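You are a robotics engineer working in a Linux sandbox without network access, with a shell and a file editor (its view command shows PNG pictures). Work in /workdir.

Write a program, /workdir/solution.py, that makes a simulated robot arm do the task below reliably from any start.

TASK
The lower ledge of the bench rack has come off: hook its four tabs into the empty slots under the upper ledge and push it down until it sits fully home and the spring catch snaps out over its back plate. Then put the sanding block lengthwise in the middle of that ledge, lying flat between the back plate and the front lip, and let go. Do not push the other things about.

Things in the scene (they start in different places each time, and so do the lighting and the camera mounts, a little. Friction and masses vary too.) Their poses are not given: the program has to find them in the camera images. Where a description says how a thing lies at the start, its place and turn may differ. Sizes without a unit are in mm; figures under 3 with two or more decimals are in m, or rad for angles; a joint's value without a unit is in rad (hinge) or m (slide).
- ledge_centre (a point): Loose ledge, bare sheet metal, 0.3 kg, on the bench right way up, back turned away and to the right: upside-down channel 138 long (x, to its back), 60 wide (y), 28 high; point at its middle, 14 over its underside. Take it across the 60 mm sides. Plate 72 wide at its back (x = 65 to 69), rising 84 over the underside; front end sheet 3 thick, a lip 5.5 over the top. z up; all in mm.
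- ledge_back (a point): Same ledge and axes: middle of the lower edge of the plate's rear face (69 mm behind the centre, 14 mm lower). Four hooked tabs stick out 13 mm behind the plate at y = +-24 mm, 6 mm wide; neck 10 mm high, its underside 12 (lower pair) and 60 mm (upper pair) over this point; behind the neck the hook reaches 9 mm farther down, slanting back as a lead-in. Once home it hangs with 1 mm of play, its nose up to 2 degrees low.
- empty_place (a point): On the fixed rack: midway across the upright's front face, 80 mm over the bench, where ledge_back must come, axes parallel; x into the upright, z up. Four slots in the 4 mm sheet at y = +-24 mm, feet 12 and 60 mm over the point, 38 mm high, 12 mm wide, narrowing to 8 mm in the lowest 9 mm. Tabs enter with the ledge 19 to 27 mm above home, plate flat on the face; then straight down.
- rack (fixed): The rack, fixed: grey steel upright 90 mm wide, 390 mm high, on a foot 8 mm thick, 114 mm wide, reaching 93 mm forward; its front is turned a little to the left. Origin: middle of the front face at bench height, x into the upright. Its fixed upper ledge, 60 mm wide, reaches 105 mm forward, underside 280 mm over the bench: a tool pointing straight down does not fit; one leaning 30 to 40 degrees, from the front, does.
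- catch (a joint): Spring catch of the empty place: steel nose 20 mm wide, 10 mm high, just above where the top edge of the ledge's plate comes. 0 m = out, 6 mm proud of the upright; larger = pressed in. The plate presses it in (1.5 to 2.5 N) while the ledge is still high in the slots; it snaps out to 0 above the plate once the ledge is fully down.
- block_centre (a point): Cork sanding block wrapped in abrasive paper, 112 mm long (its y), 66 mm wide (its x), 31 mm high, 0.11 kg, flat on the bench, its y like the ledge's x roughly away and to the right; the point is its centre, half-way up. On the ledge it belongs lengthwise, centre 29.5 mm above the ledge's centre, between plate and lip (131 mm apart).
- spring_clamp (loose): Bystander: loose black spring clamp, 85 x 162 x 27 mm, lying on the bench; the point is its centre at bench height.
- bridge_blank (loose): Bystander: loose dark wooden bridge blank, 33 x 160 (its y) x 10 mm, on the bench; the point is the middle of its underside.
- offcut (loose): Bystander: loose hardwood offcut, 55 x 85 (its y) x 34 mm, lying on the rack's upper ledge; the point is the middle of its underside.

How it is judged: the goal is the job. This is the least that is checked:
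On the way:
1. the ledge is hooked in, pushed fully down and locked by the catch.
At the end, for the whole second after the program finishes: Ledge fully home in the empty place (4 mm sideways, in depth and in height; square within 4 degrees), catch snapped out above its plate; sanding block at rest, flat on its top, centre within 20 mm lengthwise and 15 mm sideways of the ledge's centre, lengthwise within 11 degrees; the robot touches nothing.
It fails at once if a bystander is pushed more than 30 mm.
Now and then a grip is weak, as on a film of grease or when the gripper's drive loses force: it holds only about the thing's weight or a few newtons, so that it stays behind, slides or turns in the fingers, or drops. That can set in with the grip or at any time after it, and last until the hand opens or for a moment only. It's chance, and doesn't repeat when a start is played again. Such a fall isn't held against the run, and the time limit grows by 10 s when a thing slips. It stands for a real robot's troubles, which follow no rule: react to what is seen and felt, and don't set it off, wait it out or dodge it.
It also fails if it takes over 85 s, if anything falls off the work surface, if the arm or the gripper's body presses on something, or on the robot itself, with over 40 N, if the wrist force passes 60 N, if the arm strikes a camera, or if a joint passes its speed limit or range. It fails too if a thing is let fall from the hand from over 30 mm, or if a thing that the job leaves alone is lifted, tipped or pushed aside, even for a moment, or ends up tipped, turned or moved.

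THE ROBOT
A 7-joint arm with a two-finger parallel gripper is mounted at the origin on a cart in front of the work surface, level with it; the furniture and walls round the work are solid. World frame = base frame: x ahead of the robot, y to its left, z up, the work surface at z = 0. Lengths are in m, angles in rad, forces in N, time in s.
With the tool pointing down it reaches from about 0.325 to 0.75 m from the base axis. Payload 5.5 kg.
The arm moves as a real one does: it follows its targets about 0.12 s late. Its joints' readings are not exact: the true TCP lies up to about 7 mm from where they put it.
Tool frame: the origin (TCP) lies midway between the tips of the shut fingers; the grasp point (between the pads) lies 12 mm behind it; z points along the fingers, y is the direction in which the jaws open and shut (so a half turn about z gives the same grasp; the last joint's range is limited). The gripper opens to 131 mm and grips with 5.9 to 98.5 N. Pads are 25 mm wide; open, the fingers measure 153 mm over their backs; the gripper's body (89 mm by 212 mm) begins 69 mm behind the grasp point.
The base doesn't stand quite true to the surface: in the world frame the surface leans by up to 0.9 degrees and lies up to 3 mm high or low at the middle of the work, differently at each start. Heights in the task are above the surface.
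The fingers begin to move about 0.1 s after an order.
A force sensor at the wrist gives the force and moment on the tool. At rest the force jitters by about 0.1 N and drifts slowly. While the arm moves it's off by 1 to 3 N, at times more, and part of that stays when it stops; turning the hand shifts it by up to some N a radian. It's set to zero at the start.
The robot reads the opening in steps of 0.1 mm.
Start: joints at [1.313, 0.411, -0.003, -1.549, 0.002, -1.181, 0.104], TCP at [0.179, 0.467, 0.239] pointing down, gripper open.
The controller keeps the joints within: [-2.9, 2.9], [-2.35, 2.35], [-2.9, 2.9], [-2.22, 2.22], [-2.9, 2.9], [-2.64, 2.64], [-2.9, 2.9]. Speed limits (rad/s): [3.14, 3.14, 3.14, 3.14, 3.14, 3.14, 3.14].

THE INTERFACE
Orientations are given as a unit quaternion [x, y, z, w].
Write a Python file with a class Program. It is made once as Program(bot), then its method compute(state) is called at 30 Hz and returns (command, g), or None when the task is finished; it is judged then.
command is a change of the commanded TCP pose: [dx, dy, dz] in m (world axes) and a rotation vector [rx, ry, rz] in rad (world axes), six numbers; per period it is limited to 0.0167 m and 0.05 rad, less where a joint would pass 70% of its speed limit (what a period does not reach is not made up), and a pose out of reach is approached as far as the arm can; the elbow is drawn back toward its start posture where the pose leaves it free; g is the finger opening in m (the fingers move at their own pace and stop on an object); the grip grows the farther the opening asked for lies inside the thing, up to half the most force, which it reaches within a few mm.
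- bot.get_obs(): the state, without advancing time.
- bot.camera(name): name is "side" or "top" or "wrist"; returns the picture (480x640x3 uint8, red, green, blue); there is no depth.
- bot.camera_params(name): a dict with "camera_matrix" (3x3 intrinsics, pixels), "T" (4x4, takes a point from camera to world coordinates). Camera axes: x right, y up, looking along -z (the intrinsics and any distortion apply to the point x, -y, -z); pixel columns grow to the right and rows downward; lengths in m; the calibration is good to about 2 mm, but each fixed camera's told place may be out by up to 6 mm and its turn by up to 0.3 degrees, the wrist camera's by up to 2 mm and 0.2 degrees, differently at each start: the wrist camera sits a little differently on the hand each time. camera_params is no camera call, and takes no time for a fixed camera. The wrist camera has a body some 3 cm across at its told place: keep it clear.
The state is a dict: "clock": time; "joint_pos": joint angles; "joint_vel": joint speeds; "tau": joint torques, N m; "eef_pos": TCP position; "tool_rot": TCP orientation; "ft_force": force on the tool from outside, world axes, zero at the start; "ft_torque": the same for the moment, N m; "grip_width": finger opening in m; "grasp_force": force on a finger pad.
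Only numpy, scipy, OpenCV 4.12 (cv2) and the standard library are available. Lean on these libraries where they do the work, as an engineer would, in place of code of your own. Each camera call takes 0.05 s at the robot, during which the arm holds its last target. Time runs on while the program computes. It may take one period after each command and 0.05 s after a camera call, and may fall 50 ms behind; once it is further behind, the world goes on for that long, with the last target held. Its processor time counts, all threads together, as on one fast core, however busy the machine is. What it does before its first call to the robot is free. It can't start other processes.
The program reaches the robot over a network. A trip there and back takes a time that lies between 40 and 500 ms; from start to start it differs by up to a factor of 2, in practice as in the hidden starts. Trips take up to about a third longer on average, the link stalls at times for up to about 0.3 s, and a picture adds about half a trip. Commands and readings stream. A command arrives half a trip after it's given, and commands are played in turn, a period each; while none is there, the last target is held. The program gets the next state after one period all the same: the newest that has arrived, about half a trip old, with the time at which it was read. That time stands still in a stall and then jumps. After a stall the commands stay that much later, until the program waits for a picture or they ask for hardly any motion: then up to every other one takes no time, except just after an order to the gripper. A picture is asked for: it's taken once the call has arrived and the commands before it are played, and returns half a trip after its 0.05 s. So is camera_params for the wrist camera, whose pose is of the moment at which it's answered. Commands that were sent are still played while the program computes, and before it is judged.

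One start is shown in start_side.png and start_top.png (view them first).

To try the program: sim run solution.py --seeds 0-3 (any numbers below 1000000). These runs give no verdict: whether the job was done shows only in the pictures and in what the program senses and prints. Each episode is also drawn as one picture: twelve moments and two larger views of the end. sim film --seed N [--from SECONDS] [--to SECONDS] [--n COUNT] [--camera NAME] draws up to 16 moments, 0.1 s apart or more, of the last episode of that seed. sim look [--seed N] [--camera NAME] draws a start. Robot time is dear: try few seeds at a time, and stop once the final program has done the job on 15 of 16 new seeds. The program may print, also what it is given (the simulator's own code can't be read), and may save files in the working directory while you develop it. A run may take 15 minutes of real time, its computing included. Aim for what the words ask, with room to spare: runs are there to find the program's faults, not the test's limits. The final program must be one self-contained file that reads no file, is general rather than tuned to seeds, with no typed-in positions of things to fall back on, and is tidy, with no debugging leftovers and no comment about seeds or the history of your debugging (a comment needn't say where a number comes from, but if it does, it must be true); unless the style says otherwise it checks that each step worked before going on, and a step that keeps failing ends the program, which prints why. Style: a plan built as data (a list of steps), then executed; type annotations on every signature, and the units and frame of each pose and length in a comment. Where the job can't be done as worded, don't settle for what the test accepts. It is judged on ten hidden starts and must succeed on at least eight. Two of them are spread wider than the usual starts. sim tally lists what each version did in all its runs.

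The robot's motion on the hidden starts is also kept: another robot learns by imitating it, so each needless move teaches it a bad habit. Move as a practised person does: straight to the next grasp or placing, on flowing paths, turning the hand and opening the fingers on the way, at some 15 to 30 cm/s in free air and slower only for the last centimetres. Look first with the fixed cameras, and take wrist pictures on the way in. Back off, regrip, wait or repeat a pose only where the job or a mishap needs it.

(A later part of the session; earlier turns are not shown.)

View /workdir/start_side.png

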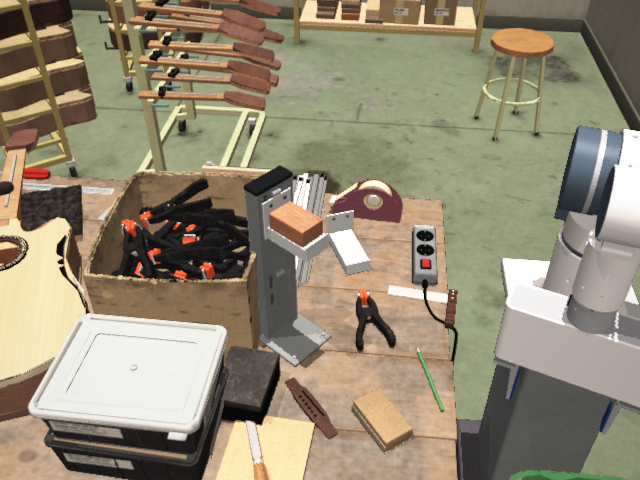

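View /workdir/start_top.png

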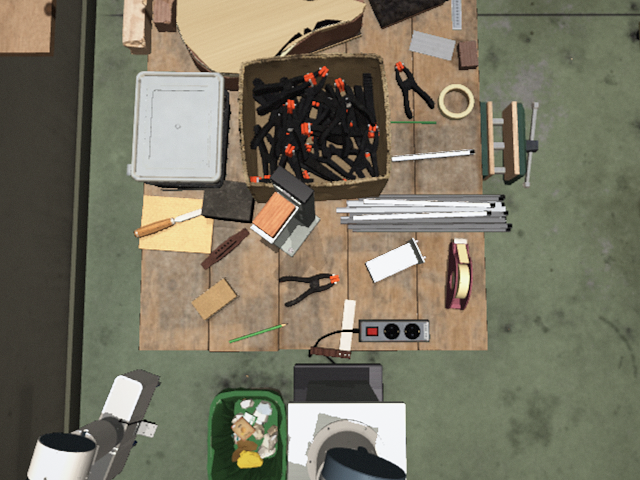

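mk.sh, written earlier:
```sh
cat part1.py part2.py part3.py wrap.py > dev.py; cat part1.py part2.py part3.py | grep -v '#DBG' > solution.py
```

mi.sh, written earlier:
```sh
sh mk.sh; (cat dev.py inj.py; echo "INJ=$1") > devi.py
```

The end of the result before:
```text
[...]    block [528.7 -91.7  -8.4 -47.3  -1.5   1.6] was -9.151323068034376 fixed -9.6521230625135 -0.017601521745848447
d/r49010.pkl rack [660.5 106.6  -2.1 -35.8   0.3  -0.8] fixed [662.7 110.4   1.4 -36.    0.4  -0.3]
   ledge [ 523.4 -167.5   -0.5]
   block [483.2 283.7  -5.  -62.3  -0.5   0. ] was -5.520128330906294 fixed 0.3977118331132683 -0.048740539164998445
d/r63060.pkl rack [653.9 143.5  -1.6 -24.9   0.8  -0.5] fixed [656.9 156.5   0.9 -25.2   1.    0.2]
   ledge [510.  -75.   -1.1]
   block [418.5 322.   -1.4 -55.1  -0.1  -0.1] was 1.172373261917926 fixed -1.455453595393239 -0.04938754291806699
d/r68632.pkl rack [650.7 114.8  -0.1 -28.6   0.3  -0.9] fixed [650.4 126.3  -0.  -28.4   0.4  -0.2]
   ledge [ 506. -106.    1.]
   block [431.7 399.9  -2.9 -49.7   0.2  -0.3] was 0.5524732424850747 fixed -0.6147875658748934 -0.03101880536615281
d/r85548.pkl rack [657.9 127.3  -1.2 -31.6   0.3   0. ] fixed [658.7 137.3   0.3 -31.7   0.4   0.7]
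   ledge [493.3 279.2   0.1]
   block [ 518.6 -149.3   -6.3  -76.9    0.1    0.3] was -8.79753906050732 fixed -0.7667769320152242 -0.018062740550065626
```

```bash
cd /workdir && cat part1.py
```

```bash
cd /workdir && cat part2.py; cat mk.sh mi.sh wrap.py inj.py ed.py
```

```bash
cd /workdir && cat part3.py
```

```text
"""Hook the loose ledge into the rack, push it home, and lay the sanding block on it.

The fixed cameras find rack, ledge and block; the wrist camera refines each of them on the way in,
by fitting box models to the edges in the picture. Contacts are made under watch of the wrist force.

Units are m, rad, N and s unless a comment says otherwise. A pose is a 4x4 matrix that takes points
from a thing's own frame to the world (= robot base) frame, unless a comment names another frame.
  rack frame:  origin mid front face at bench height, x into the upright, z up
  ledge frame: origin at the ledge's centre, x toward its back plate, z up
  block frame: origin at the block's centre, x along its length, z up
  tool frame:  origin at the TCP, z along the fingers, x toward the wrist camera
"""
from __future__ import annotations

from collections import Counter, deque
from dataclasses import dataclass
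from functools import partial
from typing import Any, Callable, Generator, Optional, Sequence

import cv2
import numpy as np
from scipy.ndimage import maximum_filter1d, uniform_filter1d
from scipy.spatial.transform import Rotation

cv2.setNumThreads(1)

Array = np.ndarray
MM = 1e-3
DEG = np.pi / 180


# ------------------------------------------------------------------------------------------ poses

def pose(xyz: Sequence[float] = (0, 0, 0), yaw: float = 0, pitch: float = 0, roll: float = 0) -> Array:
    """Pose from a position (m) and z-y-x Euler angles (rad), in the parent frame."""
    frame = np.eye(4)
    frame[:3, :3] = Rotation.from_euler("ZYX", [yaw, pitch, roll]).as_matrix()
    frame[:3, 3] = xyz
    return frame


def shift(x: float = 0, y: float = 0, z: float = 0) -> Array:
    """Pure translation (m, in the parent frame)."""
    frame = np.eye(4)
    frame[:3, 3] = x, y, z
    return frame


def angles(frame: Array) -> Array:
    """Yaw, pitch and roll of a pose (rad)."""
    return Rotation.from_matrix(frame[:3, :3]).as_euler("ZYX")


def inv(frame: Array) -> Array:
    return np.linalg.inv(frame)


def apply(frame: Array, points: Array) -> Array:
    """Points (m) taken from a pose's own frame to its parent frame."""
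    return points @ frame[:3, :3].T + frame[:3, 3]


def from_step(step: Array) -> Array:
    """Pose from a translation (m) and a rotation vector (rad)."""
    frame = shift(*step[:3])
    frame[:3, :3] = cv2.Rodrigues(step[3:])[0]
    return frame


def to_step(frame: Array) -> Array:
    """Translation (m) and rotation vector (rad) of a pose."""
    return np.r_[frame[:3, 3], Rotation.from_matrix(frame[:3, :3]).as_rotvec()]


# ----------------------------------------------------------------------------------------- shapes

class Shape:
    """A thing as a union of boxes, with sample points (m, own frame) along its edges.

    boxes: rows x0, x1, y0, y1, z0, z1. marks: lines x0, y0, z0, x1, y1, z1 that are seen in or
    through the face x = 0. Both are in mm in the thing's own frame, as is the samples' spacing.
    """

    def __init__(self, boxes: Sequence[Sequence[float]], marks: Sequence[Sequence[float]] = (),
                 spacing: float = 3) -> None:
        self.boxes = np.reshape(boxes, (-1, 3, 2)) * MM
        skin = 0.2 * MM  # m, how far beside an edge the solid is probed
        lines = []  # per edge: points, direction, and the way out of the solid at each point
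        for box in self.boxes:
            for axis, a, b in np.ndindex(3, 2, 2):
                j, k = (axis + 1) % 3, (axis + 2) % 3
                ends, quadrants = np.zeros((2, 3)), np.zeros((4, 3))
                ends[:, axis], ends[:, j], ends[:, k] = box[axis], box[j, a], box[k, b]
                quadrants[:, [j, k]] = np.array([[1, 1], [1, -1], [-1, 1], [-1, -1]]) * skin
                points = self._sample(ends, spacing * MM)
                solid = np.array([self.contains(points + q) for q in quadrants]).T
                crease = solid.sum(1) % 2 == 1
                lines.append((points[crease], np.eye(3)[axis], -(solid[crease] @ quadrants)))
        for ends in np.reshape(marks, (-1, 2, 3)) * MM:
            points = np.linspace(*ends, 14)[1:-1]
            direction = (ends[1] - ends[0]) / np.linalg.norm(ends[1] - ends[0])
            lines.append((points, direction, np.tile([-skin - ends[0, 0], 0, 0], (len(points), 1))))
        self.points = np.vstack([p for p, _, _ in lines])
        self.along = np.vstack([np.tile(d, (len(p), 1)) for p, d, _ in lines])
        self.outside = self.points + np.vstack([out for _, _, out in lines])
        self.edge = np.concatenate([np.full(len(p), i) for i, (p, _, _) in enumerate(lines)])

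    @staticmethod
    def _sample(ends: Array, spacing: float) -> Array:
        count = int(np.linalg.norm(ends[1] - ends[0]) / spacing)
        return np.linspace(*ends, count + 2)[1:-1] if count > 1 else np.zeros((0, 3))

    def contains(self, points: Array) -> Array:
        """Which points (m, own frame) lie inside."""
        return ((points[:, None] > self.boxes[..., 0]) & (points[:, None] < self.boxes[..., 1])).all(2).any(1)

    def distance(self, points: Array) -> float:
        """Least distance (m) to any of the points (m, own frame)."""
        beyond = np.maximum(self.boxes[..., 0] - points[:, None], points[:, None] - self.boxes[..., 1])
        return float(np.linalg.norm(np.maximum(beyond, 0), axis=2).min())

    def hides(self, points: Array, eye: Array) -> Array:
        """Which points cannot be seen from the eye (both in m, own frame)."""
        scale = 1 / (eye - points + 1e-12).T[:, None]
        a, b = ((self.boxes[..., side].T[..., None] - points.T[:, None]) * scale for side in (0, 1))
        enter, leave = np.minimum(a, b).max(0), np.maximum(a, b).min(0)
        return (np.maximum(enter, 0) < np.minimum(leave, 1)).any(0)


def slot_marks(y: float, foot: float) -> list[tuple[float, ...]]:
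    """Outline of the slot centred at y whose foot is at the given height (mm, rack frame)."""
    sides = [(0, y + side, foot + 12, 0, y + side, foot + 38) for side in (-6, 6)]
    sill = [(depth, y - 3.5, foot, depth, y + 3.5, foot) for depth in (0, 4)]
    return sides + sill + [(0, y - 5.5, foot + 38, 0, y + 5.5, foot + 38)]


def hand_shape(opening: float) -> Shape:
    """What the fingers, gripper body and wrist hide (tool frame), for a finger opening in m."""
    half = opening / MM / 2
    boxes = [(-14, 14, half + 1, half + 16, -81, 1), (-14, 14, -half - 16, -half - 1, -81, 1),
             (-14, 14, -106, 106, -135, -81), (-44, 44, -106, 106, -175, -135), (-55, 55, -55, 55, -440, -175)]
    return Shape(boxes, spacing=1000)


# Boxes and marks in mm, each in the thing's own frame.
LEDGE = Shape([(-69, 65, -30, 30, -14, 14), (65, 69, -36, 36, -14, 70), (-69, -66, -30, 30, 14, 19.5)]
              + [(69, 82, y - 3, y + 3, z, z + 10) for y in (-24, 24) for z in (-2, 46)])
BLOCK = Shape([(-56, 56, -33, 33, -15.5, 0), (-54.5, 54.5, -30.6, 30.6, 0, 15.5)])
RACK = Shape([(0, 30, -45, 45, 8, 390), (-93, 35, -57, 57, 0, 8), (-105, -4, -30, 30, 280, 308),
              (-105, -102, -30, 30, 308, 313.5), (-4, 0, -36, 36, 280, 364)],
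             [mark for y in (-24, 24) for foot in (92, 140) for mark in slot_marks(y, foot)]
             + [(0, y, 178, 0, y + 9, 178) for y in (-9, 0)], spacing=4)  # the slots, and the top of the catch
OFFCUT = Shape([(-97, -12, -27.5, 27.5, 308, 342)])  # rack frame, lying mid upper ledge
GRIPPER_BODY = Shape([(-45, 45, -106, 106, -175, -81)], spacing=10)  # tool frame

Scenery = Sequence[tuple[Shape, Array]]  # things that may be in the way, with their poses


# ----------------------------------------------------------------------------------------- vision

@dataclass
class View:
    """One picture with its camera."""
    image: Array  # log of red, green and blue, so that contrast does not depend on the lighting
    matrix: Array  # intrinsics, px
    frame: Array  # camera pose, x right, y down, z ahead
    last_row: int  # px, the picture is of use above this row
    slack: float  # px, how far this picture may be displaced against the others

    @classmethod
    def of(cls, picture: Array, matrix: Array, told: Array, last_row: int, slack: float) -> View:
        """told: camera pose with the robot interface's camera axes."""
        image = cv2.GaussianBlur(cv2.log(picture.astype(np.float32) + 25), (0, 0), 0.6)
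        return cls(image, matrix, told @ np.diag([1.0, -1, -1, 1]), last_row, slack)

    def project(self, points: Array) -> Array:
        """Pixels of points (m, world)."""
        local = apply(inv(self.frame), points)
        return local[:, :2] / np.maximum(local[:, 2:], 0.01) * self.matrix[0, 0] + self.matrix[:2, 2]

    def colours(self, pixels: Array) -> Array:
        """The image sampled on a 2-D grid of pixels."""
        return cv2.remap(self.image, pixels.astype(np.float32), None, cv2.INTER_LINEAR,
                         borderMode=cv2.BORDER_REPLICATE)


@dataclass
class Fit:
    frame: Array  # pose of the thing
    support: float  # share of its visible edges that the pictures confirm


def visible(shape: Shape, frame: Array, view: View, scenery: Scenery, border: float = 3) -> Array:
    """Indices of the shape's edge points that the view shows, inside a border (px), at the pose."""
    pixels = view.project(apply(frame, shape.points))
    index = np.flatnonzero(((pixels > border) & (pixels < [639 - border, view.last_row])).all(1))
    for other, place in [(shape, frame), *scenery]:
        back = inv(place)
        index = index[~other.hides(apply(back @ frame, shape.outside[index]), apply(back, view.frame[:3, 3]))]
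    return index


def scan_edges(shape: Shape, frame: Array, view: View, index: Array, displaced: Array,
               offsets: Array) -> tuple[Array, Array, Array]:
    """Scan the picture across the shape's edges, at evenly spaced offsets (px).

    Returns per edge point the contrast at each offset, how the point moves across its edge with
    a small step of the pose (px per m and rad, own frame), and the edge's normal in the picture.
    """
    to_camera = inv(view.frame) @ frame
    points = apply(to_camera, shape.points[index])
    along = shape.along[index] @ to_camera[:3, :3].T
    flat = points[:, :2] / points[:, 2:]
    tangent = along[:, :2] - flat * along[:, 2:]
    normal = tangent[:, ::-1] * [-1, 1] / (np.linalg.norm(tangent, axis=1, keepdims=True) + 1e-9)
    pixels = flat * view.matrix[0, 0] + view.matrix[:2, 2] + displaced
    grid = pixels[:, None] + normal[:, None] * offsets[:, None]
    slope = view.colours(grid + normal[:, None] / 2) - view.colours(grid - normal[:, None] / 2)
    total, count, edge = slope.copy(), np.ones(len(index), np.float32), shape.edge[index]
    for k in (1, 2):  # averaging along each edge leaves noise and crossing edges out
        same = edge[k:] == edge[:-k]
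        total[k:] += slope[:-k] * same[:, None, None]
        total[:-k] += slope[k:] * same[:, None, None]
        count[k:] += same
        count[:-k] += same
    red, green, blue = np.moveaxis(total, 2, 0) / count[:, None]
    contrast = np.sqrt(((red + green + blue) / 3) ** 2 + 0.45 * ((red - green) ** 2 + (green - blue) ** 2
                                                                  + (blue - red) ** 2))
    by_move = (np.c_[normal, -(normal * flat).sum(1)] * view.matrix[0, 0] / points[:, 2:]) @ to_camera[:3, :3]
    return contrast, np.c_[by_move, np.cross(shape.points[index], by_move)], normal


def peaks(contrast: Array) -> Array:
    """A merit of 0 to 1 where the contrast peaks across an edge, else 0."""
    merit = (contrast >= maximum_filter1d(contrast, 3, axis=1)) * contrast / (contrast + 0.05)
    merit[:, [0, -1]] = 0
    return merit


def search(shape: Shape, guess: Array, spread: Array, view: View, scenery: Scenery) -> list[Array]:
    """A few poses round the guess whose edges match the view best (cross-entropy search)."""
    index = visible(shape, guess, view, scenery, border=-20)
    if len(index) < 12:
        return []
    reach = 48  # px
    contrast, jacobian, _ = scan_edges(shape, guess, view, index, np.zeros(2), np.arange(-reach, reach + 1.0))
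    merit, jacobian = peaks(contrast)[::2] ** 2, jacobian[::2]
    rows, rng = np.arange(len(merit))[:, None], np.random.default_rng(0)

    def ranked(steps: Array, blur: int) -> Array:
        soft = uniform_filter1d(maximum_filter1d(merit, blur, axis=1), blur, axis=1)
        columns = np.clip(jacobian @ steps.T + reach + 0.5, 0, 2 * reach).astype(int)
        return steps[np.argsort(0.002 * ((steps / spread) ** 2).sum(1) - soft[rows, columns].mean(0))]

    steps = rng.normal(size=(2000, 6)) * spread
    for blur, keep, jitter in ((5, 60, 0.25), (3, 20, 0.1)):
        best = ranked(steps, blur)[:keep]
        steps = np.vstack([best, best[rng.integers(keep, size=900)] + rng.normal(size=(900, 6)) * spread * jitter])
    best = ranked(steps, 2)[:2]
    slides = np.kron(np.diag(spread)[:3], np.linspace(-3, 3, 61)[:, None])  # catch the few edges across an axis
    return [guess @ from_step(ranked(step + slides, 3)[0]) for step in best]


def refine(shape: Shape, guess: Array, spread: Array, views: Sequence[View], scenery: Scenery,
           start: Optional[Array] = None) -> Fit:
    """Fit the shape's edges to the views by robust Gauss-Newton steps.

    spread: how uncertain the guess is (m and rad, along and about the thing's own axes).
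    """
    frame, displaced = guess if start is None else start, np.zeros((len(views), 2))
    prior = np.r_[spread, np.repeat([view.slack for view in views], 2)] ** -2
    for turn, reach in enumerate((7, 5, 4, 3, 2, 2)):  # px
        if turn % 3 == 0:
            seen = [visible(shape, frame, view, scenery) for view in views]
            if sum(map(len, seen)) < 24:
                return Fit(guess, 0.0)
        offsets, parts = np.arange(-reach, reach + 0.1, 0.5), []
        for i, (view, index) in enumerate(zip(views, seen)):
            if len(index) == 0:
                continue
            contrast, by_pose, normal = scan_edges(shape, frame, view, index, displaced[i], offsets)
            merit = peaks(contrast) * np.exp(-(offsets / reach) ** 2)
            rows, best = np.arange(len(index)), merit.argmax(1)
            left, peak, right = (contrast[rows, best + k] for k in (-1, 0, 1))
            between = np.clip((left - right) / (left - 2 * peak + right - 1e-6), -1, 1) / 4
            weight = (merit[rows, best] > 0) * peak ** 2 / (peak ** 2 + 0.03 ** 2)
            parts.append(np.c_[offsets[best] + between, weight, by_pose, np.kron(np.eye(len(views))[i], normal)])
        table = np.vstack(parts)
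        miss, weight, jacobian = table[:, 0], table[:, 1], table[:, 2:]
        so_far, step = np.r_[to_step(inv(guess) @ frame), displaced.ravel()], np.zeros(len(prior))
        for scale in reach * np.array([1, 0.5, 0.3, 0.25]):
            trust = 0.5 * weight / (1 + ((miss - jacobian @ step) / scale) ** 2) ** 2
            step = np.linalg.solve((jacobian.T * trust) @ jacobian + np.diag(prior),
                                   jacobian.T @ (trust * miss) - prior * so_far)
        frame, displaced = frame @ from_step(step[:6]), displaced + step[6:].reshape(-1, 2)
    return Fit(frame, float(np.mean(weight * np.exp(-(miss - jacobian @ step) ** 2))))


def best_of(fits: Sequence[Fit]) -> Fit:
    return max(fits, key=lambda fit: fit.support, default=Fit(np.eye(4), 0.0))


def locate(shape: Shape, guess: Array, spread: Array, view: View, scenery: Scenery) -> Fit:
    """Find a thing in one close view, given roughly where it is."""
    best = refine(shape, guess, spread, [view], scenery)
    for _ in range(2):
        starts = search(shape, best.frame if best.support > 0.55 else guess, spread, view, scenery)
        best = best_of([best, *(refine(shape, guess, spread, [view], scenery, start) for start in starts)])
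    return best


def pale(image: Array) -> Array:
    """How much a colour is like bare sheet metal."""
    return image[..., 2] - np.abs(image[..., 0] - image[..., 2])


def tan(image: Array) -> Array:
    """How much a colour is like cork."""
    return image[..., 1] - image[..., 2] - 0.4 * (image[..., 0] - image[..., 1])


def orange(image: Array) -> Array:
    """How much a colour is like the hardwood offcut."""
    return image[..., 0] - image[..., 1]


def rectangles(view: View, tint: Callable[[Array], Array], height: float, size: Sequence[float],
               count: int) -> list[Array]:
    """Poses of the level rectangles (size in m, at a world height in m) that stand out most in a tint."""
    cell = 4 * MM  # m, of the plan view
    xs, ys = np.arange(0.26, 0.74, cell), np.arange(-0.40, 0.60, cell)  # m, world: the arm's work area
    ground = np.stack(np.broadcast_arrays(xs[None], ys[:, None], height), -1)
    plan = tint(view.colours(view.project(ground.reshape(-1, 3)).reshape(len(ys), len(xs), 2)))
    plan = np.maximum(plan, np.median(plan) - 0.03)  # nothing stands out just for lying next to black
    length, width = (int(extent / cell / 2) * 2 + 1 for extent in size)
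    side, yaws, scores = int(np.hypot(*plan.shape)), np.arange(-138, 42, 6.0), []
    for yaw in yaws:
        warp = cv2.getRotationMatrix2D((len(xs) / 2, len(ys) / 2), yaw, 1)
        warp[:, 2] += (side - len(xs)) / 2, (side - len(ys)) / 2
        turned, rims = cv2.warpAffine(plan, warp, (side, side), borderMode=cv2.BORDER_REPLICATE), []
        for axis, window, half in ((0, (length - 2, 3), width // 2), (1, (3, width - 2), length // 2)):
            strip = cv2.blur(turned, window)
            rims += [np.roll(strip, s * (half - 2), axis) - np.roll(strip, s * (half + 3), axis) for s in (1, -1)]
        scores.append(cv2.warpAffine(np.min(rims, 0) + np.mean(rims, 0), warp, plan.shape[::-1],
                                     flags=cv2.INTER_LINEAR | cv2.WARP_INVERSE_MAP))
    best, found = np.max(scores, 0), []
    for _ in range(count):
        row, column = np.unravel_index(best.argmax(), best.shape)
        found.append(pose((xs[column], ys[row], height), yaws[np.argmax([s[row, column] for s in scores])] * DEG))
        cv2.circle(best, (int(column), int(row)), 8, -1.0, -1)
    return found
```

```text
# -------------------------------------------------------------------------------------------- arm

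PERIOD = 1 / 30  # s
LAG = 9  # periods from a command until the readings show it
TURN_RATE = 1.2  # rad/s, of the hand
DOWN = np.diag([1.0, -1, -1, 1])  # tool pointing down, camera toward +x
STIFFNESS = 8000.0  # N/m, of the arm in contact
FAST, NEAR, CREEP = 0.28, 0.07, 0.012  # m/s: in free air, near a thing, into contact

Motion = Generator[Array, None, None]  # one tool pose per period
Leg = tuple[Array, float]  # tool pose to pass, and the speed (m/s) on the way there


class StepFailed(Exception):
    """A step's check did not hold; the text says why."""


def require(condition: bool, otherwise: str) -> None:
    if not condition:
        raise StepFailed(otherwise)


def path(start: Array, legs: Sequence[Leg], blend: float) -> list[Array]:
    """Tool poses, one per period, along straight legs smoothed over the blend time (s)."""
    knots = np.array([np.r_[f[:3, 3], angles(f @ DOWN)] for f in [start, *(frame for frame, _ in legs)]])
    times = np.cumsum([0.0] + [max(np.linalg.norm(change[:3]) / speed, np.linalg.norm(change[3:]) / TURN_RATE, 1e-4)
                               for change, (_, speed) in zip(np.diff(knots, axis=0), legs)])
    count = round(blend / PERIOD)
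    window = np.hanning(count + 2)[1:-1]
    clock = np.arange(2 - count, times[-1] / PERIOD + count) * PERIOD
    smooth = np.array([np.convolve(np.interp(clock, times, column), window / window.sum(), "valid")
                       for column in knots.T]).T
    return [pose(row[:3], *row[3:]) @ DOWN for row in smooth]


class Arm:
    """The robot: its readings, its cameras, and the moves it can make."""

    def __init__(self, bot: Any) -> None:
        self.bot = bot
        self.lenses = {name: bot.camera_params(name) for name in ("top", "side", "wrist")}
        self.state: dict[str, Any] = bot.get_obs()
        self.start = self.tool  # tool pose at the start, clear of the fixed cameras' view
        self.target = self.tool  # tool pose that the commands so far lead to
        self.mount = inv(self.tool) @ self.lenses["wrist"]["T"]  # wrist camera, tool frame
        self.opening = float(self.state["grip_width"])  # m, finger opening asked for
        self.nudge = np.zeros(3)  # m, world: correction to go with the next command
        self.clocks: deque[float] = deque(maxlen=3)  # s, of the latest readings

    @property
    def tool(self) -> Array:
        """Tool pose as last read."""
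        frame = shift(*self.state["eef_pos"])
        frame[:3, :3] = Rotation.from_quat(self.state["tool_rot"]).as_matrix()
        return frame

    @property
    def force(self) -> Array:
        """Force on the tool (N, world)."""
        return np.array(self.state["ft_force"])

    @property
    def moment(self) -> float:
        """Moment (N m) at the wrist about the jaws' axis, positive for a load on the leaning tool."""
        return -float(self.tool[:3, 1] @ self.state["ft_torque"])

    @property
    def stalled(self) -> bool:
        return len(self.clocks) == self.clocks.maxlen and self.clocks[0] == self.clocks[-1]

    def sense(self, state: dict[str, Any]) -> None:
        self.state = state
        self.clocks.append(state["clock"])

    def command(self, target: Array) -> tuple[Array, float]:
        """The robot command that leads on to the given tool pose."""
        turn = Rotation.from_matrix(target[:3, :3] @ self.target[:3, :3].T).as_rotvec()
        change = np.r_[target[:3, 3] - self.target[:3, 3] + self.nudge, turn]
        self.target, self.nudge = target, np.zeros(3)
        return change, self.opening

    def fixed_views(self) -> list[View]:
        return [View.of(self.bot.camera(name), self.lenses[name]["camera_matrix"], self.lenses[name]["T"], 476, 2.0)
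                for name in ("top", "side")]

    def correct_fixed_cameras(self, offset: Array) -> None:
        """Shift the fixed cameras' told poses by a world offset, to agree with the arm."""
        for name in ("top", "side"):
            self.lenses[name] = {**self.lenses[name], "T": offset @ self.lenses[name]["T"]}

    def wrist_view(self) -> View:
        """Take a wrist picture at rest; later moves count from where the arm really stands."""
        picture = self.bot.camera("wrist")
        self.sense(self.bot.get_obs())
        self.target = self.tool
        return View.of(picture, self.lenses["wrist"]["camera_matrix"], self.tool @ self.mount, 334, 0.01)

    def hand(self) -> Scenery:
        return [(hand_shape(self.state["grip_width"]), self.tool)]

    def hold(self, periods: int) -> Motion:
        for _ in range(periods):
            yield self.target

    def move(self, *legs: Leg) -> Motion:
        yield from path(self.target, legs, blend=0.45)

    def arrive(self, *legs: Leg) -> Motion:
        """Move, taking the last centimetre gently so that the arm stands still for a picture."""
        before, (end, speed) = legs[-2][0] if len(legs) > 1 else self.target, legs[-1]
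        back = before[:3, 3] - end[:3, 3]
        nearly = shift(*(back * min(0.5, 0.01 / (np.linalg.norm(back) + 1e-9)))) @ end
        yield from self.move(*legs[:-1], (nearly, speed), (end, NEAR))
        yield from self.hold(4)

    def ease_off(self) -> Motion:
        """Come to a stop, and give way if the hand is pressed against something."""
        load = self.force
        if np.linalg.norm(load) > 20:
            yield from path(self.target, [(shift(*(load / STIFFNESS / 2)) @ self.tool, 0.45)], blend=0.1)
        yield from self.hold(LAG)

    def press(self, legs: Sequence[Leg], direction: Array, touch: float, unloaded: Array,
              lean: Optional[Array] = None) -> Motion:
        """Follow the legs until something pushes back with the touch force (N), or to their end.

        The first leg is brisk, and takes more force to stop; the others are slow.
        direction: of the slow legs (unit vector, world). unloaded: force reading in free air (N, world).
        Across the direction, the drift from the joints' friction is steered out; or, given a force to
        lean on a face with (N, world), the arm keeps that up and lets itself be guided.
        """
        targets = path(self.target, legs, blend=0.3)
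        across = np.eye(3) - np.outer(direction, direction)
        sent = deque([self.target[:3, 3]] * LAG, maxlen=LAG)  # m, world: targets not yet felt
        nudges = deque([np.zeros(3)] * LAG, maxlen=LAG)  # m, world: corrections not yet felt
        for target in targets + targets[-1:] * LAG:
            while self.stalled:
                yield self.target
            here, load = self.tool[:3, 3], self.force - unloaded
            slow = (here - legs[0][0][:3, 3]) @ direction > 0
            if -load @ direction > (touch if slow else touch + 5):
                overrun = max((self.target[:3, 3] - point) @ direction for point in (sent[0], here))
                yield shift(*(-min(overrun, 0.015) * direction)) @ self.target
                return
            drift = across @ (sent[0] - here)
            if lean is None:
                self.nudge = 0.18 * (drift - sum(nudges))
            else:
                self.nudge = 0.025 * (drift - lean * (drift @ lean) / (lean @ lean))
                self.nudge += 0.07 * across @ (load + lean) / STIFFNESS
            sent.append(target[:3, 3])
            nudges.append(self.nudge)
            yield target

    def fingers(self, opening: float, done: Callable[[dict[str, Any]], bool]) -> Motion:
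        """Ask for an opening (m) and stay until the readings are as wanted, a second at most."""
        self.opening = opening
        for _ in range(30):
            yield self.target
            if done(self.state):
                return


cat part1.py part2.py part3.py wrap.py > dev.py; cat part1.py part2.py part3.py | grep -v '#DBG' > solution.py
sh mk.sh; (cat dev.py inj.py; echo "INJ=$1") > devi.py


import pickle,time,os
np.set_printoptions(precision=1,suppress=True,linewidth=200)
class _Bot:
    def __init__(s,b,log): s.b,s.log=b,log
    def get_obs(s): return s.b.get_obs()
    def camera_params(s,n): return s.b.camera_params(n)
    def camera(s,n):
        im=s.b.camera(n);j=s.prog.job
        s.log['pics'].append(dict(cam=n,im=im,st=s.b.get_obs(),i=len(s.log['st']),rack=j.rack,lens=dict(s.prog.arm.lenses),l=(j.ledge.frame,j.ledge.grip),b=(j.block.frame,j.block.grip)));return im
_P=Program
class Program(_P):
    def __init__(s,bot):
        s.log={'st':[],'pics':[]};b=_Bot(bot,s.log);b.prog=s;_P.__init__(s,b)
        s.log.update(lenses=dict(s.arm.lenses),mount=s.arm.mount)
        s.name='d/r%d.pkl'%(int(abs(s.arm.lenses['top']['T'][0,3])*1e7)%100000);print(s.name)
    def compute(s,st):
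        c=_P.compute(s,st)
        s.log['st'].append((st,s.arm.target,s.arm.opening,s.job.rack,s.job.unloaded))
        if c is None or np.linalg.norm(st['ft_force'])>44 or 83.9<st['clock']<84: pickle.dump(s.log,open(s.name,'wb'))
        return c


_Q=Program
class Program(_Q):
    """dev only: injected grip faults. spec = (thing, ticks after the grip or step name+ticks, weak ticks, then drop?, hide force?)"""
    def __init__(s,bot):
        _Q.__init__(s,bot);s.spec=list(INJ.get(int(s.name[3:-4]),[]));s.n=0;s.k=None
    def compute(s,st):
        j=s.job
        if s.k is not None:
            name,at,weak,drop,hide,sq=s.spec[0];st=dict(st)
            if s.k%6==0 and s.k<40: print('      inj',s.k,'%.2f %.1f'%(st['grip_width']*1e3,st['grasp_force']))
            if (drop and s.k>weak+6) or (s.k>15 and st['grasp_force']<.1 and j.arm.opening<.05): st['grip_width']=.04
            if hide and not(drop and s.k>weak+6): st['grasp_force']=49.
        c=_Q.compute(s,st)
        if c is None or not s.spec: return c
        name,at,weak,drop,hide,sq=s.spec[0];th=getattr(j,name)
        if s.k is None and j.held is th:
            s.n+=1
            if (s.n>=at) if isinstance(at,int) else eval(at,dict(globals(),j=j,P=(inv(j.rack)@s.arm.target)[:3,3]*1e3)): s.k=0;print('   INJECT %.1f'%st['clock'],s.spec[0])
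        if s.k is not None:
            s.k+=1
            if c[1]>th.width+.005 or j.held is None or (s.k>weak and not drop): s.k=None;s.n=0;s.spec.pop(0);return c
            return c[0],(th.width+.004 if s.k>weak else th.width-sq*MM)
        return c
import re
class F:
    def __init__(s,n): s.n=n;s.s=open(n).read()
    def rep(s,a,b):
        assert a in s.s,a
        s.s=s.s.replace(a,b);open(s.n,'w').write(s.s)
    def fn(s,name,new):
        i=s.s.index('    def %s('%name);m=re.search(r'\n(    def |    # ----|\n# ---|    @)',s.s[i+5:]);s.s=s.s[:i]+new+s.s[i+5+m.start():];open(s.n,'w').write(s.s)
```

```text
# -------------------------------------------------------------------------------------------- job

HOME = shift(-69 * MM, 0, 94 * MM)  # ledge when home, rack frame
PLATE_FOOT = shift(69 * MM, 0, -14 * MM)  # lower edge of the plate's rear face, ledge frame
ENTRY_HEIGHT = 23 * MM  # over home, where the tabs pass the slots
ON_LEDGE = shift(-0.5 * MM, 0, 29.5 * MM)  # block in its place, ledge frame
GRASP_POINT = shift(z=-12 * MM)  # tool frame
CAMERA_LIMIT = -135 * MM  # rack x that keeps the wrist camera clear of the upper ledge
WRIST_LENGTH = 0.384  # m, from the wrist joint to the TCP
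WRIST_RADIUS = 0.335  # m, the least distance from the base axis to which the wrist folds with ease
GRASPS = ((35, 0), (35, 4), (35, -4), (35, 8), (33, -8), (35, 12), (31, -12))  # lean and skew of the hand, degrees
GRASP_HEIGHT = 23 * MM  # of the grasp point over a gripped thing's underside
FINGER_GAP = 10 * MM  # on each side of a thing before gripping it
FIRM = 25.0  # N on a pad, the least of a sound grip
LOOSE = 0.25 * MM  # squeeze that holds a thing but lets it swing
CARRY_HEIGHT = 0.137  # m, rack frame: of the TCP, clear of the lower ledge and of things on the bench
CONFIRMED = 0.38  # least support of a fit that is believed
MAX_FAILURES = 4  # of one step


def spread(x: float, y: float, z: float, roll: float, pitch: float, yaw: float) -> Array:
    """Uncertainty of a pose, from mm along and degrees about its own axes to m and rad."""
    return np.r_[np.array([x, y, z]) * MM, np.array([roll, pitch, yaw]) * DEG]


def heading(frame: Array) -> float:
    """Yaw (rad) of a thing or the levelled tool, by its y axis, however far it is pitched."""
    return float(np.arctan2(-frame[0, 1], frame[1, 1]))


def dip(frame: Array) -> float:
    """Pitch (rad) of a thing about its y axis, positive with its +x end down."""
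    return float(np.arctan2(-frame[2, 0], frame[2, 2]))


def pitched(frame: Array, pivot: Array, angle: float) -> Array:
    """A pose turned by an angle (rad) about the y axis of a pivot pose in the same parent frame."""
    return pivot @ pose(pitch=angle) @ inv(pivot) @ frame


@dataclass(eq=False)
class Thing:
    """One of the two things to be moved. Lengths in m."""
    name: str
    shape: Shape
    width: float  # across which it is gripped
    half_height: float  # from its centre to its underside
    top_size: tuple[float, float]  # of its top face
    tint: Callable[[Array], Array]
    play: Array  # spread of its pose in the fingers, if it has not slipped
    look_back: float  # how far behind its grasp the hand looks from, to see enough of it
    least_load: Optional[float]  # N m at the wrist when it is borne fully; None if too light to tell
    frame: Optional[Array] = None  # its pose when last seen
    grip: Optional[Array] = None  # tool pose in its frame
    spot: Optional[Array] = None  # its pose on the bench at the start
    disturbed: bool = False  # whether it may lie askew after a mishap


class Job:
    """What is known of the scene, and the steps that work on it."""

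    def __init__(self, arm: Arm) -> None:
        self.arm = arm
        self.ledge = Thing("ledge", LEDGE, 60 * MM, 14 * MM, (131 * MM, 60 * MM), pale,
                           spread(4, 1.5, 4, 0.5, 3, 0.7), look_back=0.0, least_load=0.37)
        self.block = Thing("block", BLOCK, 64 * MM, 15.5 * MM, (110 * MM, 62 * MM), tan,
                           spread(3, 0.8, 0.7, 0.3, 0.4, 0.4), look_back=24 * MM, least_load=None)
        self.rack: Optional[Array] = None  # its pose
        self.held: Optional[Thing] = None
        self.unloaded = np.zeros(3)  # N, world: force reading with the held thing in free air
        self.empty_moment = 0.0  # N m: moment reading with the empty hand in free air
        self.first_views: list[View] = []  # of the scene at the start
        self.ledge_home = False
        self.block_placed = False
        self.mishap = False  # whether a step has failed and things have yet to be sorted out
        self.regrip = False  # whether another mishap with this grip calls for a fresh one

    # ---- what is known

    def scenery(self, without: Optional[Shape] = None) -> Scenery:
        things = [(RACK, self.rack), (OFFCUT, self.rack), *self.arm.hand()]
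        if self.ledge_home or self.held is self.ledge:
            things.append((LEDGE, self.ledge.frame))
        if self.held is self.block:
            things.append((BLOCK, self.block.frame))
        return [(shape, frame) for shape, frame in things if shape is not without]

    def off_home(self) -> Array:
        """How far the lower edge of the ledge's plate is from its place (m, rack frame)."""
        return (inv(self.rack) @ self.ledge.frame @ PLATE_FOOT - HOME @ PLATE_FOOT)[:3, 3]

    def hooked(self) -> bool:
        """Whether the tabs are in the slots."""
        x, y, z = self.off_home() / MM
        return x > -6 and abs(y) < 6 and -6 < z < 30 and abs(dip(self.ledge.frame)) < 10 * DEG

    def at_rack(self, tool: Array) -> bool:
        """Whether a tool pose is at or over the lower ledge's place."""
        x, y, z = (inv(self.rack) @ tool)[:3, 3]
        return x > -0.19 and abs(y) < 0.06 and z > 0.06

    def watch(self) -> None:
        """The checks that hold throughout."""
        require(np.linalg.norm(self.arm.force) < 42, "the hand ran into something")
        if self.held and self.arm.state["grip_width"] < self.held.width - 12 * MM:
            thing, self.held = self.held, None
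            thing.frame = self.arm.tool @ inv(thing.grip)
            raise StepFailed(f"the {thing.name} slipped out")

    # ---- seeing

    def see(self, shape: Shape, guess: Array, doubt: Array, view: View, what: str) -> Array:
        """The pose of a thing in a wrist view; doubt is the guess's spread."""
        fit = locate(shape, guess, doubt, view, self.scenery(without=shape))
        print('   see', what, '%.2f' % fit.support, to_step(inv(guess) @ fit.frame) * [1e3, 1e3, 1e3, 57.3, 57.3, 57.3]) #DBG
        require(fit.support > CONFIRMED, f"the wrist camera does not find {what}")
        return fit.frame

    def see_held(self, view: View) -> None:
        """Measure how the held thing sits in the fingers."""
        thing, tool = self.held, self.arm.tool
        thing.frame = self.see(thing.shape, tool @ inv(thing.grip), thing.play, view, f"the {thing.name} where it was gripped")
        thing.grip = inv(thing.frame) @ tool

    def on_bench(self, thing: Thing, views: Sequence[View], searched: Sequence[View], askew: float) -> list[Fit]:
        """Fits to the views of the thing lying on the bench within reach, tilted by about askew degrees
        at most. Its colour in the searched views suggests where, and counts in the support."""
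        fits = []
        for view in searched:
            tops = rectangles(view, thing.tint, 2 * thing.half_height, thing.top_size, 4)
            for rank, top in enumerate(tops):
                if 0.33 < np.linalg.norm(top[:2, 3]) < 0.7:
                    fit = refine(thing.shape, top @ shift(z=-thing.half_height), spread(10, 10, 2.5 + askew, askew, askew, 10),
                                 views, self.scenery(without=thing.shape))
                    fits.append(Fit(fit.frame, fit.support - 0.03 * rank))
        return fits

    # ---- ways

    def roomy(self, choices: Sequence[Array], clearance: float) -> Array:
        """The first of the tool poses that the arm can fold to with the gripper's body a clearance (m)
        off the rack, or else the one that comes nearest to that."""
        def room(tool: Array) -> float:
            wrist = np.linalg.norm((tool @ shift(z=-WRIST_LENGTH))[:2, 3]) - WRIST_RADIUS
            body = RACK.distance(apply(inv(self.rack) @ tool, GRIPPER_BODY.points)) - clearance
            return min(wrist, body, 0.0)

        return max(choices, key=room)

    def grasp_pose(self, thing: Thing) -> Array:
        """Tool pose to grip the thing with, so far toward its nose that the wrist camera will stay in
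        front of the upper ledge. Where room is short the hand is skewed: the fingers turn the thing."""
        choices = []
        for lean, skew in np.array(GRASPS) * DEG:
            turn = pose(pitch=-lean) @ DOWN @ inv(GRASP_POINT)
            along = CAMERA_LIMIT - HOME[0, 3] - (turn @ self.arm.mount)[0, 3]  # m, thing's frame
            point = (thing.frame @ shift(along, 0, GRASP_HEIGHT - thing.half_height))[:3, 3]
            choices.append(self.camera_clear(pose(point, heading(thing.frame) + skew) @ turn))
        return self.roomy(choices, 22 * MM)

    def camera_clear(self, tool: Array) -> Array:
        """The tool pose, drawn back as far as needed to keep the wrist camera off the upper ledge."""
        x, y, _ = (inv(self.rack) @ tool @ self.arm.mount)[:3, 3]
        return shift(*(self.rack[:3, 0] * min(0.0, CAMERA_LIMIT + 3 * MM - x))) @ tool if abs(y) < 0.06 else tool

    def over(self, tool: Array, back: float = 0.0) -> Array:
        """A tool pose raised 7 cm and drawn back (m), and turned where that gives it more room."""
        yaw = heading(tool @ DOWN)
        raised = tool[:3, 3] + [-back * np.cos(yaw), -back * np.sin(yaw), 0.07]
        return self.roomy([pose(raised, turn * DEG) @ shift(*-tool[:3, 3]) @ tool
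                           for turn in (0, 5, -5, 10, -10, 15, -15, 20)], 75 * MM)

    def gate(self, away: Array) -> list[Leg]:
        """The leg by which the hand passes between a tool pose away from the rack and the rack's
        front."""
        local = inv(self.rack) @ away @ DOWN
        (x, y, _), (yaw, pitch, _) = local[:3, 3], angles(local)
        height = CARRY_HEIGHT + (0.015 if self.held else 0.0)
        if y < -0.12:
            return [(self.rack @ pose((min(-0.17, x), -0.11, height), yaw / 3, pitch) @ DOWN, FAST)]
        if not self.ledge_home:
            return []
        gate_x = -0.225 if self.held else -0.17
        return [(self.rack @ pose((gate_x, y * min(1, gate_x / x) ** 2, height), yaw / 2, pitch) @ DOWN, FAST)]

    def by_front(self, start: Array, end: Array) -> list[Leg]:
        """The leg midway between base and rack, for a way from one side of the rack to the other."""
        right, left = sorted((start, end), key=lambda tool: tool[1, 3])
        if not right[1, 3] + 0.1 < self.rack[1, 3] < left[1, 3] - 0.1:
            return []
        bearing = np.arctan2(self.rack[1, 3], self.rack[0, 3])
        point = (0.455 * np.cos(bearing), 0.455 * np.sin(bearing), CARRY_HEIGHT)  # m, world
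        return [(pose(point, min(heading(right @ DOWN) + 0.55, heading(left @ DOWN)), -24 * DEG) @ DOWN, FAST)]

    def back_out(self) -> Leg:
        """The leg that takes the open fingers off a thing, back along the tool."""
        return self.arm.target @ shift(z=-0.07), 0.18

    # ---- steps

    def survey(self) -> Motion:
        views = self.first_views = self.arm.fixed_views()
        guesses = [top @ shift(53 * MM, 0, -342 * MM)
                   for top in rectangles(views[0], orange, 342 * MM, (85 * MM, 55 * MM), 4)]
        fit = best_of([refine(RACK, guess, spread(10, 10, 3, 0.6, 0.6, 10), views, [(OFFCUT, guess)])
                       for guess in guesses])
        print('   rack %.2f' % fit.support) #DBG
        require(fit.support > 0.35, "the rack is not to be seen")
        self.rack = fit.frame
        for thing in (self.ledge, self.block):
            fit = best_of(self.on_bench(thing, views, views[:1], askew=0.6))
            print('  ', thing.name, '%.2f' % fit.support, fit.frame[:3, 3] * 1e3, heading(fit.frame) // DEG) #DBG
            require(fit.support > 0.35, f"the {thing.name} is not to be seen")
            thing.frame = thing.spot = fit.frame
        yield self.arm.target

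    def reach(self, thing: Thing) -> Motion:
        """Bring the open hand over the thing and see exactly where it lies."""
        arm, grasp = self.arm, self.grasp_pose(thing)
        above = grasp @ shift(z=-0.07) if self.at_rack(grasp) else self.over(grasp, thing.look_back)
        legs = []
        if self.at_rack(arm.target) and not self.at_rack(grasp):
            legs = [self.back_out()] * (not thing.disturbed) + self.gate(above)
        elif self.at_rack(grasp) and not self.at_rack(arm.target):
            legs = [(shift(*(self.rack[:3, 0] * -0.06)) @ above, FAST)]
        else:
            legs = self.by_front(arm.target, above)
        arm.opening = thing.width + 2 * FINGER_GAP
        yield from arm.arrive(*legs, (above, FAST))
        doubt = spread(5, 5, 1.5, 1.5, 1.5, 3) if thing.disturbed else spread(8, 8, 3, 0.6, 0.6, 2)
        seen = self.see(thing.shape, thing.frame, doubt, arm.wrist_view(), f"the {thing.name}")
        if thing is self.ledge and not thing.disturbed:  # the arm and the fixed cameras disagree a little
            offset = shift(*(seen - thing.frame)[:2, 3])
            self.rack, self.block.frame = offset @ self.rack, offset @ self.block.frame
            arm.correct_fixed_cameras(offset)
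        thing.frame, self.empty_moment = seen, arm.moment
        if not thing.disturbed:
            thing.spot = seen

    def grasp(self, thing: Thing) -> Motion:
        arm, grasp = self.arm, self.grasp_pose(thing)
        yield from arm.move((shift(z=0.025) @ grasp, 0.16), (grasp, NEAR))
        yield from arm.fingers(thing.width - 20 * MM, lambda state: state["grasp_force"] > FIRM)
        print('   grasp', arm.state["grip_width"], arm.state["grasp_force"]) #DBG
        require(abs(arm.state["grip_width"] - thing.width) < 8 * MM, f"the fingers missed the {thing.name}")
        local = inv(thing.frame) @ grasp  # the fingers centre the thing and square it up
        thing.grip = pose((local[0, 3], 0, local[2, 3]), pitch=dip(local @ DOWN)) @ DOWN
        self.held, self.regrip = thing, False
        require(self.hooked() and thing is self.ledge or self.grip_will_do(), f"the {thing.name} is not lying flat")

    def firmly(self, motion: Motion) -> Motion:
        """The motion, for as long as the grip is sound. A thing that is being lifted must be felt
        with its whole weight; else it is turning in the fingers, with one end left on the bench."""
        arm, thing, loads = self.arm, self.held, []
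        lifting, start = thing.least_load is not None and not self.regrip and arm.target[2, 3] < 0.04, arm.tool[2, 3]
        for target in motion:
            require(arm.state["grasp_force"] > FIRM, f"the grip on the {thing.name} has gone weak")
            if lifting and arm.tool[2, 3] > start + 6 * MM and not arm.stalled:
                loads.append(arm.moment - self.empty_moment)
                lifting = len(loads) < 5
                if not lifting: print('   load', np.array(loads) * 100) #DBG
                require(lifting or np.mean(loads) > thing.least_load, f"the {thing.name} feels too light")
            yield target

    def carry(self, to: Array) -> Motion:
        """Carry the held thing to a pose in front of the rack."""
        arm, legs = self.arm, []
        if not self.at_rack(arm.target):
            x, y, _ = (inv(self.rack) @ arm.target)[:3, 3]
            back = min(0.0, -0.23 - x) if self.ledge_home and y > -0.12 else 0.0  # m, from under the ledge's nose
            clear = shift(*(self.rack[:3, 0] * back)) @ arm.target
            lifted = self.over(clear)
            legs = [(shift(z=0.02) @ arm.target, 0.1), (shift(z=0.045) @ clear, 0.18), (lifted, FAST), *self.gate(lifted)]
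        yield from self.firmly(arm.arrive(*legs, (self.camera_clear(to @ self.held.grip), 0.22)))

    def check_grip(self, view: View) -> None:
        """Measure the held thing's place in the fingers, and check that it can be put in so."""
        self.see_held(view)
        self.unloaded = self.arm.force
        require(self.grip_will_do(), f"the {self.held.name} has slid or turned in the fingers")

    def grip_will_do(self) -> bool:
        thing = self.held
        x, _, z = (thing.grip @ GRASP_POINT)[:3, 3]
        camera = (HOME @ thing.grip @ self.arm.mount)[0, 3]
        lean = -dip(thing.grip @ DOWN)
        return x > -0.055 and abs(z) < 0.018 and 25 * DEG < lean < 48 * DEG and camera < CAMERA_LIMIT + 9 * MM

    def present_ledge(self) -> Motion:
        yield from self.carry(self.rack @ shift(-0.042, 0, ENTRY_HEIGHT) @ HOME)
        view = self.arm.wrist_view()
        self.check_grip(view)
        self.rack = self.see(RACK, self.rack, spread(6, 6, 4, 0.5, 0.5, 1), view, "the slots")

    def hook_ledge(self) -> Motion:
        arm, entry = self.arm, shift(z=ENTRY_HEIGHT) @ HOME @ self.ledge.grip
        gaps = ((15, 0.035), (2.5, CREEP), (-4, CREEP * 0.6))  # mm from plate to face, and m/s
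        yield from arm.press([(self.rack @ shift(-gap * MM) @ entry, speed) for gap, speed in gaps],
                             self.rack[:3, 0], 6.0, self.unloaded)
        self.ledge.frame = arm.tool @ inv(self.ledge.grip)
        print('   hook', self.off_home() * 1000) #DBG
        require(self.hooked(), "the tabs missed the slots")

    def push_home(self) -> Motion:
        """Push down with the plate against the face; home is seen from the slots' tops over the plate,
        and leaves the catch free."""
        arm, down, high = self.arm, -self.rack[:3, 2], self.off_home()[2]
        depths = ((max(high - 0.012, 0.0), 0.03), (high + 0.006, CREEP))  # m below here, and m/s
        yield from arm.press([(shift(*(down * depth)) @ arm.target, speed) for depth, speed in depths],
                             down, 13.0 if self.ledge.disturbed else 7.0, self.unloaded, lean=5.0 * self.rack[:3, 0])
        yield from arm.hold(2)
        view = arm.wrist_view()
        self.see_held(view)
        self.rack = self.see(RACK, self.rack, spread(2, 2, 3, 0.3, 0.3, 0.4), view, "the slots")
        print('   home', self.off_home() * 1000, angles(inv(self.rack) @ self.ledge.frame) / DEG) #DBG
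        require(self.hooked() and self.off_home()[2] < 3 * MM, "the ledge is not fully down")
        self.ledge_home = True
        self.ledge.frame = self.rack @ pitched(HOME, HOME @ PLATE_FOOT, -1.5 * DEG)

    def let_go(self) -> Motion:
        thing, self.held = self.held, None
        yield from self.arm.fingers(thing.width + 2 * FINGER_GAP, lambda state: state["grip_width"] > thing.width + 2 * MM)
        require(self.arm.state["grip_width"] > thing.width, "the fingers do not open")

    def present_block(self) -> Motion:
        yield from self.carry(self.ledge.frame @ shift(-0.025, 0, 0.028) @ ON_LEDGE)
        view = self.arm.wrist_view()
        self.check_grip(view)
        self.ledge.frame = self.see(LEDGE, self.ledge.frame, spread(2, 2, 2, 0.4, 0.6, 0.5), view, "the ledge")

    def lay_block(self) -> Motion:
        arm, up = self.arm, self.ledge.frame[:3, 2]
        place = self.camera_clear(self.ledge.frame @ ON_LEDGE @ self.block.grip)
        heights = ((15, 0.08), (5, 0.04), (-8, CREEP))  # mm over the ledge, and m/s
        yield from arm.press([(shift(*(up * z * MM)) @ place, speed) for z, speed in heights], -up, 3.0, self.unloaded)
        high = (arm.tool - place)[:3, 3] @ up
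        print('   lay', high * 1000) #DBG
        require(high < 7 * MM, "the block touched down too high")

    def inspect(self) -> Motion:
        yield from self.arm.arrive(self.back_out())
        self.block.frame = self.see(BLOCK, self.ledge.frame @ ON_LEDGE, spread(5, 5, 2, 1, 2, 3), self.arm.wrist_view(),
                                    "the block on the ledge")
        self.block_placed = self.block_in_place()
        require(self.block_placed, "the block does not lie flat in the middle")

    def block_in_place(self) -> bool:
        error = to_step(inv(self.ledge.frame @ ON_LEDGE) @ self.block.frame)
        return bool((np.abs(error) < spread(9, 8, 4, 4, 2.5, 6)).all())

    # ---- mishaps

    def sort_out(self) -> Motion:
        """After a failed step: find out where the thing in work is, and make ready to go on."""
        thing, arm = self.block if self.ledge_home else self.ledge, self.arm
        thing.disturbed = True
        if self.held and arm.state["grip_width"] < thing.width - 12 * MM:
            self.held = None
        if self.held:
            self.find_in_hand()
            hooked = thing is self.ledge and self.hooked()
            sound = arm.state["grasp_force"] > FIRM and self.grip_will_do()
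            if (sound or hooked) and not self.regrip:
                self.regrip, self.mishap = True, False
                return
            if not hooked:
                yield from self.set_down()
            yield from self.let_go()
        arm.opening = thing.width + 2 * FINGER_GAP
        yield from self.find_again(thing)
        self.mishap = False

    def find_in_hand(self) -> None:
        """Look for the held thing at every angle it may have swung to in the fingers."""
        thing, views = self.held, [*self.arm.fixed_views(), self.arm.wrist_view()]
        tool, scenery, doubt = self.arm.tool, self.scenery(without=thing.shape), spread(9, 1, 6, 0.5, 6, 0.5)
        fits = []
        for angle in np.arange(-30, 100, 12) * DEG:
            guess = pitched(tool @ inv(thing.grip), tool @ GRASP_POINT, -angle)
            fits += [refine(thing.shape, guess, doubt, views, scenery, start)
                     for start in [guess, *search(thing.shape, guess, doubt, views[-1], scenery)[:1]]]
        thing.frame = best_of(fits).frame
        thing.grip = inv(thing.frame) @ tool
        print('   in hand', np.sort([f.support for f in fits])[::-1][:6] * 100, thing.grip[:3, 3] * 1e3, dip(thing.frame) // DEG) #DBG

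    def set_down(self) -> Motion:
        """Put the held thing down, on the ledge if it is over it, else where it came from. One that
        has turned in the fingers is stood on its lower end and let swing flat in a loosened grip."""
        thing, arm = self.held, self.arm
        on_ledge = thing is self.block and self.at_rack(arm.tool)
        flat = self.ledge.frame @ ON_LEDGE if on_ledge else thing.spot
        tilt, lean = dip(thing.frame), -dip(arm.tool @ DOWN)

        def hand(angle: float, height: float) -> Array:
            """Tool pose with the thing pitched by the angle (rad), its lowest point the height (m) up."""
            end = thing.shape.boxes[0, 0, int(tilt > 0)]
            local = pitched(np.eye(4), shift(end, 0, -thing.half_height), angle)
            sunk = -thing.half_height - apply(local, thing.shape.points)[:, 2].min()
            point = (flat @ shift(z=sunk + height) @ local @ thing.grip @ GRASP_POINT)[:3, 3]
            point[2] = max(point[2], flat[2, 3] - thing.half_height + GRASP_HEIGHT - 2 * MM)
            return self.camera_clear(pose(point, heading(flat), -min(lean, 36 * DEG)) @ DOWN @ inv(GRASP_POINT))

        above, legs = hand(tilt, 0.015), []
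        if not on_ledge and np.linalg.norm((above - arm.target)[:2, 3]) > 0.06:
            high = shift(z=0.035) @ above
            ways = [arm.target]
            if self.at_rack(arm.target):
                ways = [shift(*(self.rack[:3, 0] * -0.05)) @ arm.target, *(tool for tool, _ in self.gate(above))]
            legs = [(shift(z=max(0.0, high[2, 3] - tool[2, 3])) @ tool, 0.18) for tool in [*ways, high]]
        yield from arm.move(*legs, (above, 0.12))
        if abs(tilt) > 4 * DEG:
            arm.opening = arm.state["grip_width"] - LOOSE
        arc = [(hand(angle, 0.0), 0.04 if angle == tilt else NEAR) for angle in np.linspace(tilt, 0, 5)]
        yield from arm.move(*arc)
        thing.frame = flat

    def find_again(self, thing: Thing) -> Motion:
        """Find the thing from close by, or failing that with the arm out of the cameras' way."""
        arm = self.arm
        if (inv(self.rack) @ arm.target)[2, 3] < 0.06:
            yield from arm.arrive((self.over(arm.target), 0.18))
        elif self.at_rack(arm.target) and (inv(self.rack) @ arm.target)[0, 3] > -0.125:
            yield from arm.arrive(self.back_out())
        fit = self.look_for(thing, [*arm.fixed_views(), arm.wrist_view()])
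        if fit.support < 0.55:
            if np.linalg.norm((arm.target - arm.start)[:3, 3]) > 0.05:
                up = shift(*(self.rack[:3, 0] * -0.04)) @ shift(z=max(0.0, 0.17 - arm.target[2, 3])) @ arm.target
                ways = [(shift(z=max(0.0, 0.18 - tool[2, 3])) @ tool, FAST) for tool, _ in self.by_front(up, arm.start)]
                yield from arm.arrive((up, 0.2), *ways, (arm.start, FAST))
            fit = self.look_for(thing, arm.fixed_views())
        require(fit.support > 0.45, f"the {thing.name} is not to be seen lying so that it can be gripped")
        thing.frame = fit.frame
        self.block_placed = thing is self.block and self.block_in_place()

    def look_for(self, thing: Thing, views: Sequence[View]) -> Fit:
        """The best fit of the thing: where it was last, on end below that, in its place on the rack,
        or flat anywhere on the bench. What looked the same at the start is something else."""
        scenery, doubt = self.scenery(without=thing.shape), spread(10, 6, 5, 2, 5, 6)
        place = self.ledge.frame @ ON_LEDGE if thing is self.block else self.rack @ HOME
        fits = [refine(thing.shape, guess, doubt, views, scenery, start) for guess in (thing.frame, place)
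                for start in [guess, *search(thing.shape, guess, doubt, views[-1], scenery)]]
        x, y, _ = (thing.frame @ shift(-0.03))[:3, 3]
        for turn in np.arange(-30, 31, 15) * DEG:
            height = thing.spot[2, 3] - thing.half_height + thing.shape.boxes[:, 0, 1].max()
            guess, doubt = pose((x, y, height), heading(thing.frame) + turn, 90 * DEG), spread(1.5, 25, 25, 6, 2, 1)
            fits += [refine(thing.shape, guess, doubt, views, scenery, start)
                     for view in views[:2] for start in search(thing.shape, guess, doubt, view, scenery)[:1]]
        fits += self.on_bench(thing, views, views, askew=0.6)
        print('   again', np.array([f.support for f in fits]) * 100) #DBG
        for fit in sorted(fits, key=lambda fit: -fit.support)[:8]:
            before = refine(thing.shape, fit.frame, spread(8, 8, 3, 1, 1, 1), self.first_views, [(RACK, self.rack)])
            print('      %.2f %.2f' % (fit.support, before.support), fit.frame[:3, 3] * 1e3, heading(fit.frame) // DEG, dip(fit.frame) // DEG) #DBG
            if np.linalg.norm((fit.frame - thing.spot)[:3, 3]) < 0.04 or before.support < fit.support - 0.1:
                askew = refine(thing.shape, fit.frame, spread(5, 5, 6, 6, 6, 5), views, scenery)
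                return askew if askew.support > fit.support + 0.1 else fit
        return best_of([])



# ------------------------------------------------------------------------------------------- plan

@dataclass
class Step:
    name: str
    action: Callable[[], Motion]  # raises StepFailed if it did not work
    needed: Callable[[], bool]  # the plan starts over after a failure, and skips what is done


def make_plan(job: Job) -> list[Step]:
    def ledge_to_fetch() -> bool:
        return not job.ledge_home and job.held is None

    def ledge_to_hook() -> bool:
        return not job.ledge_home and not job.hooked()

    def block_to_fetch() -> bool:
        return not job.block_placed and job.held is None

    def block_to_place() -> bool:
        return not job.block_placed

    return [
        Step("survey the bench", job.survey, lambda: job.block.frame is None),
        Step("sort out the mishap", job.sort_out, lambda: job.mishap),
        Step("reach for the ledge", partial(job.reach, job.ledge), ledge_to_fetch),
        Step("grasp the ledge", partial(job.grasp, job.ledge), ledge_to_fetch),
        Step("bring the ledge before the slots", job.present_ledge, ledge_to_hook),
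        Step("hook the tabs in", job.hook_ledge, ledge_to_hook),
        Step("push the ledge home", job.push_home, lambda: not job.ledge_home),
        Step("let go of the ledge", job.let_go, lambda: job.held is job.ledge),
        Step("reach for the block", partial(job.reach, job.block), block_to_fetch),
        Step("grasp the block", partial(job.grasp, job.block), block_to_fetch),
        Step("bring the block over the ledge", job.present_block, block_to_place),
        Step("lay the block down", job.lay_block, block_to_place),
        Step("let go of the block", job.let_go, lambda: job.held is job.block),
        Step("withdraw and inspect", job.inspect, block_to_place),
    ]


class Program:
    def __init__(self, bot: Any) -> None:
        self.arm = Arm(bot)
        self.job = Job(self.arm)
        self.targets = self.execute(make_plan(self.job))

    def execute(self, plan: Sequence[Step]) -> Motion:
        failures: Counter[str] = Counter()
        while True:
            try:
                for step in plan:
                    if step.needed():
                        print(f"{self.arm.state['clock']:.1f} {step.name}") #DBG
                        for target in step.action():
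                            yield target
                            self.job.watch()
                print("Done: the ledge is home and the block lies on it.")
                return
            except StepFailed as failure:
                print(f"Could not {step.name}: {failure}.")
                failures[step.name] += 1
                self.job.mishap = self.job.block.frame is not None
                yield from self.arm.ease_off()
                if failures[step.name] == MAX_FAILURES:
                    print(f"Giving up: the step '{step.name}' has failed {MAX_FAILURES} times.")
                    return

    def compute(self, state: dict[str, Any]) -> Optional[tuple[Array, float]]:
        self.arm.sense(state)
        target = next(self.targets, None)
        return None if target is None else self.arm.command(target)
```

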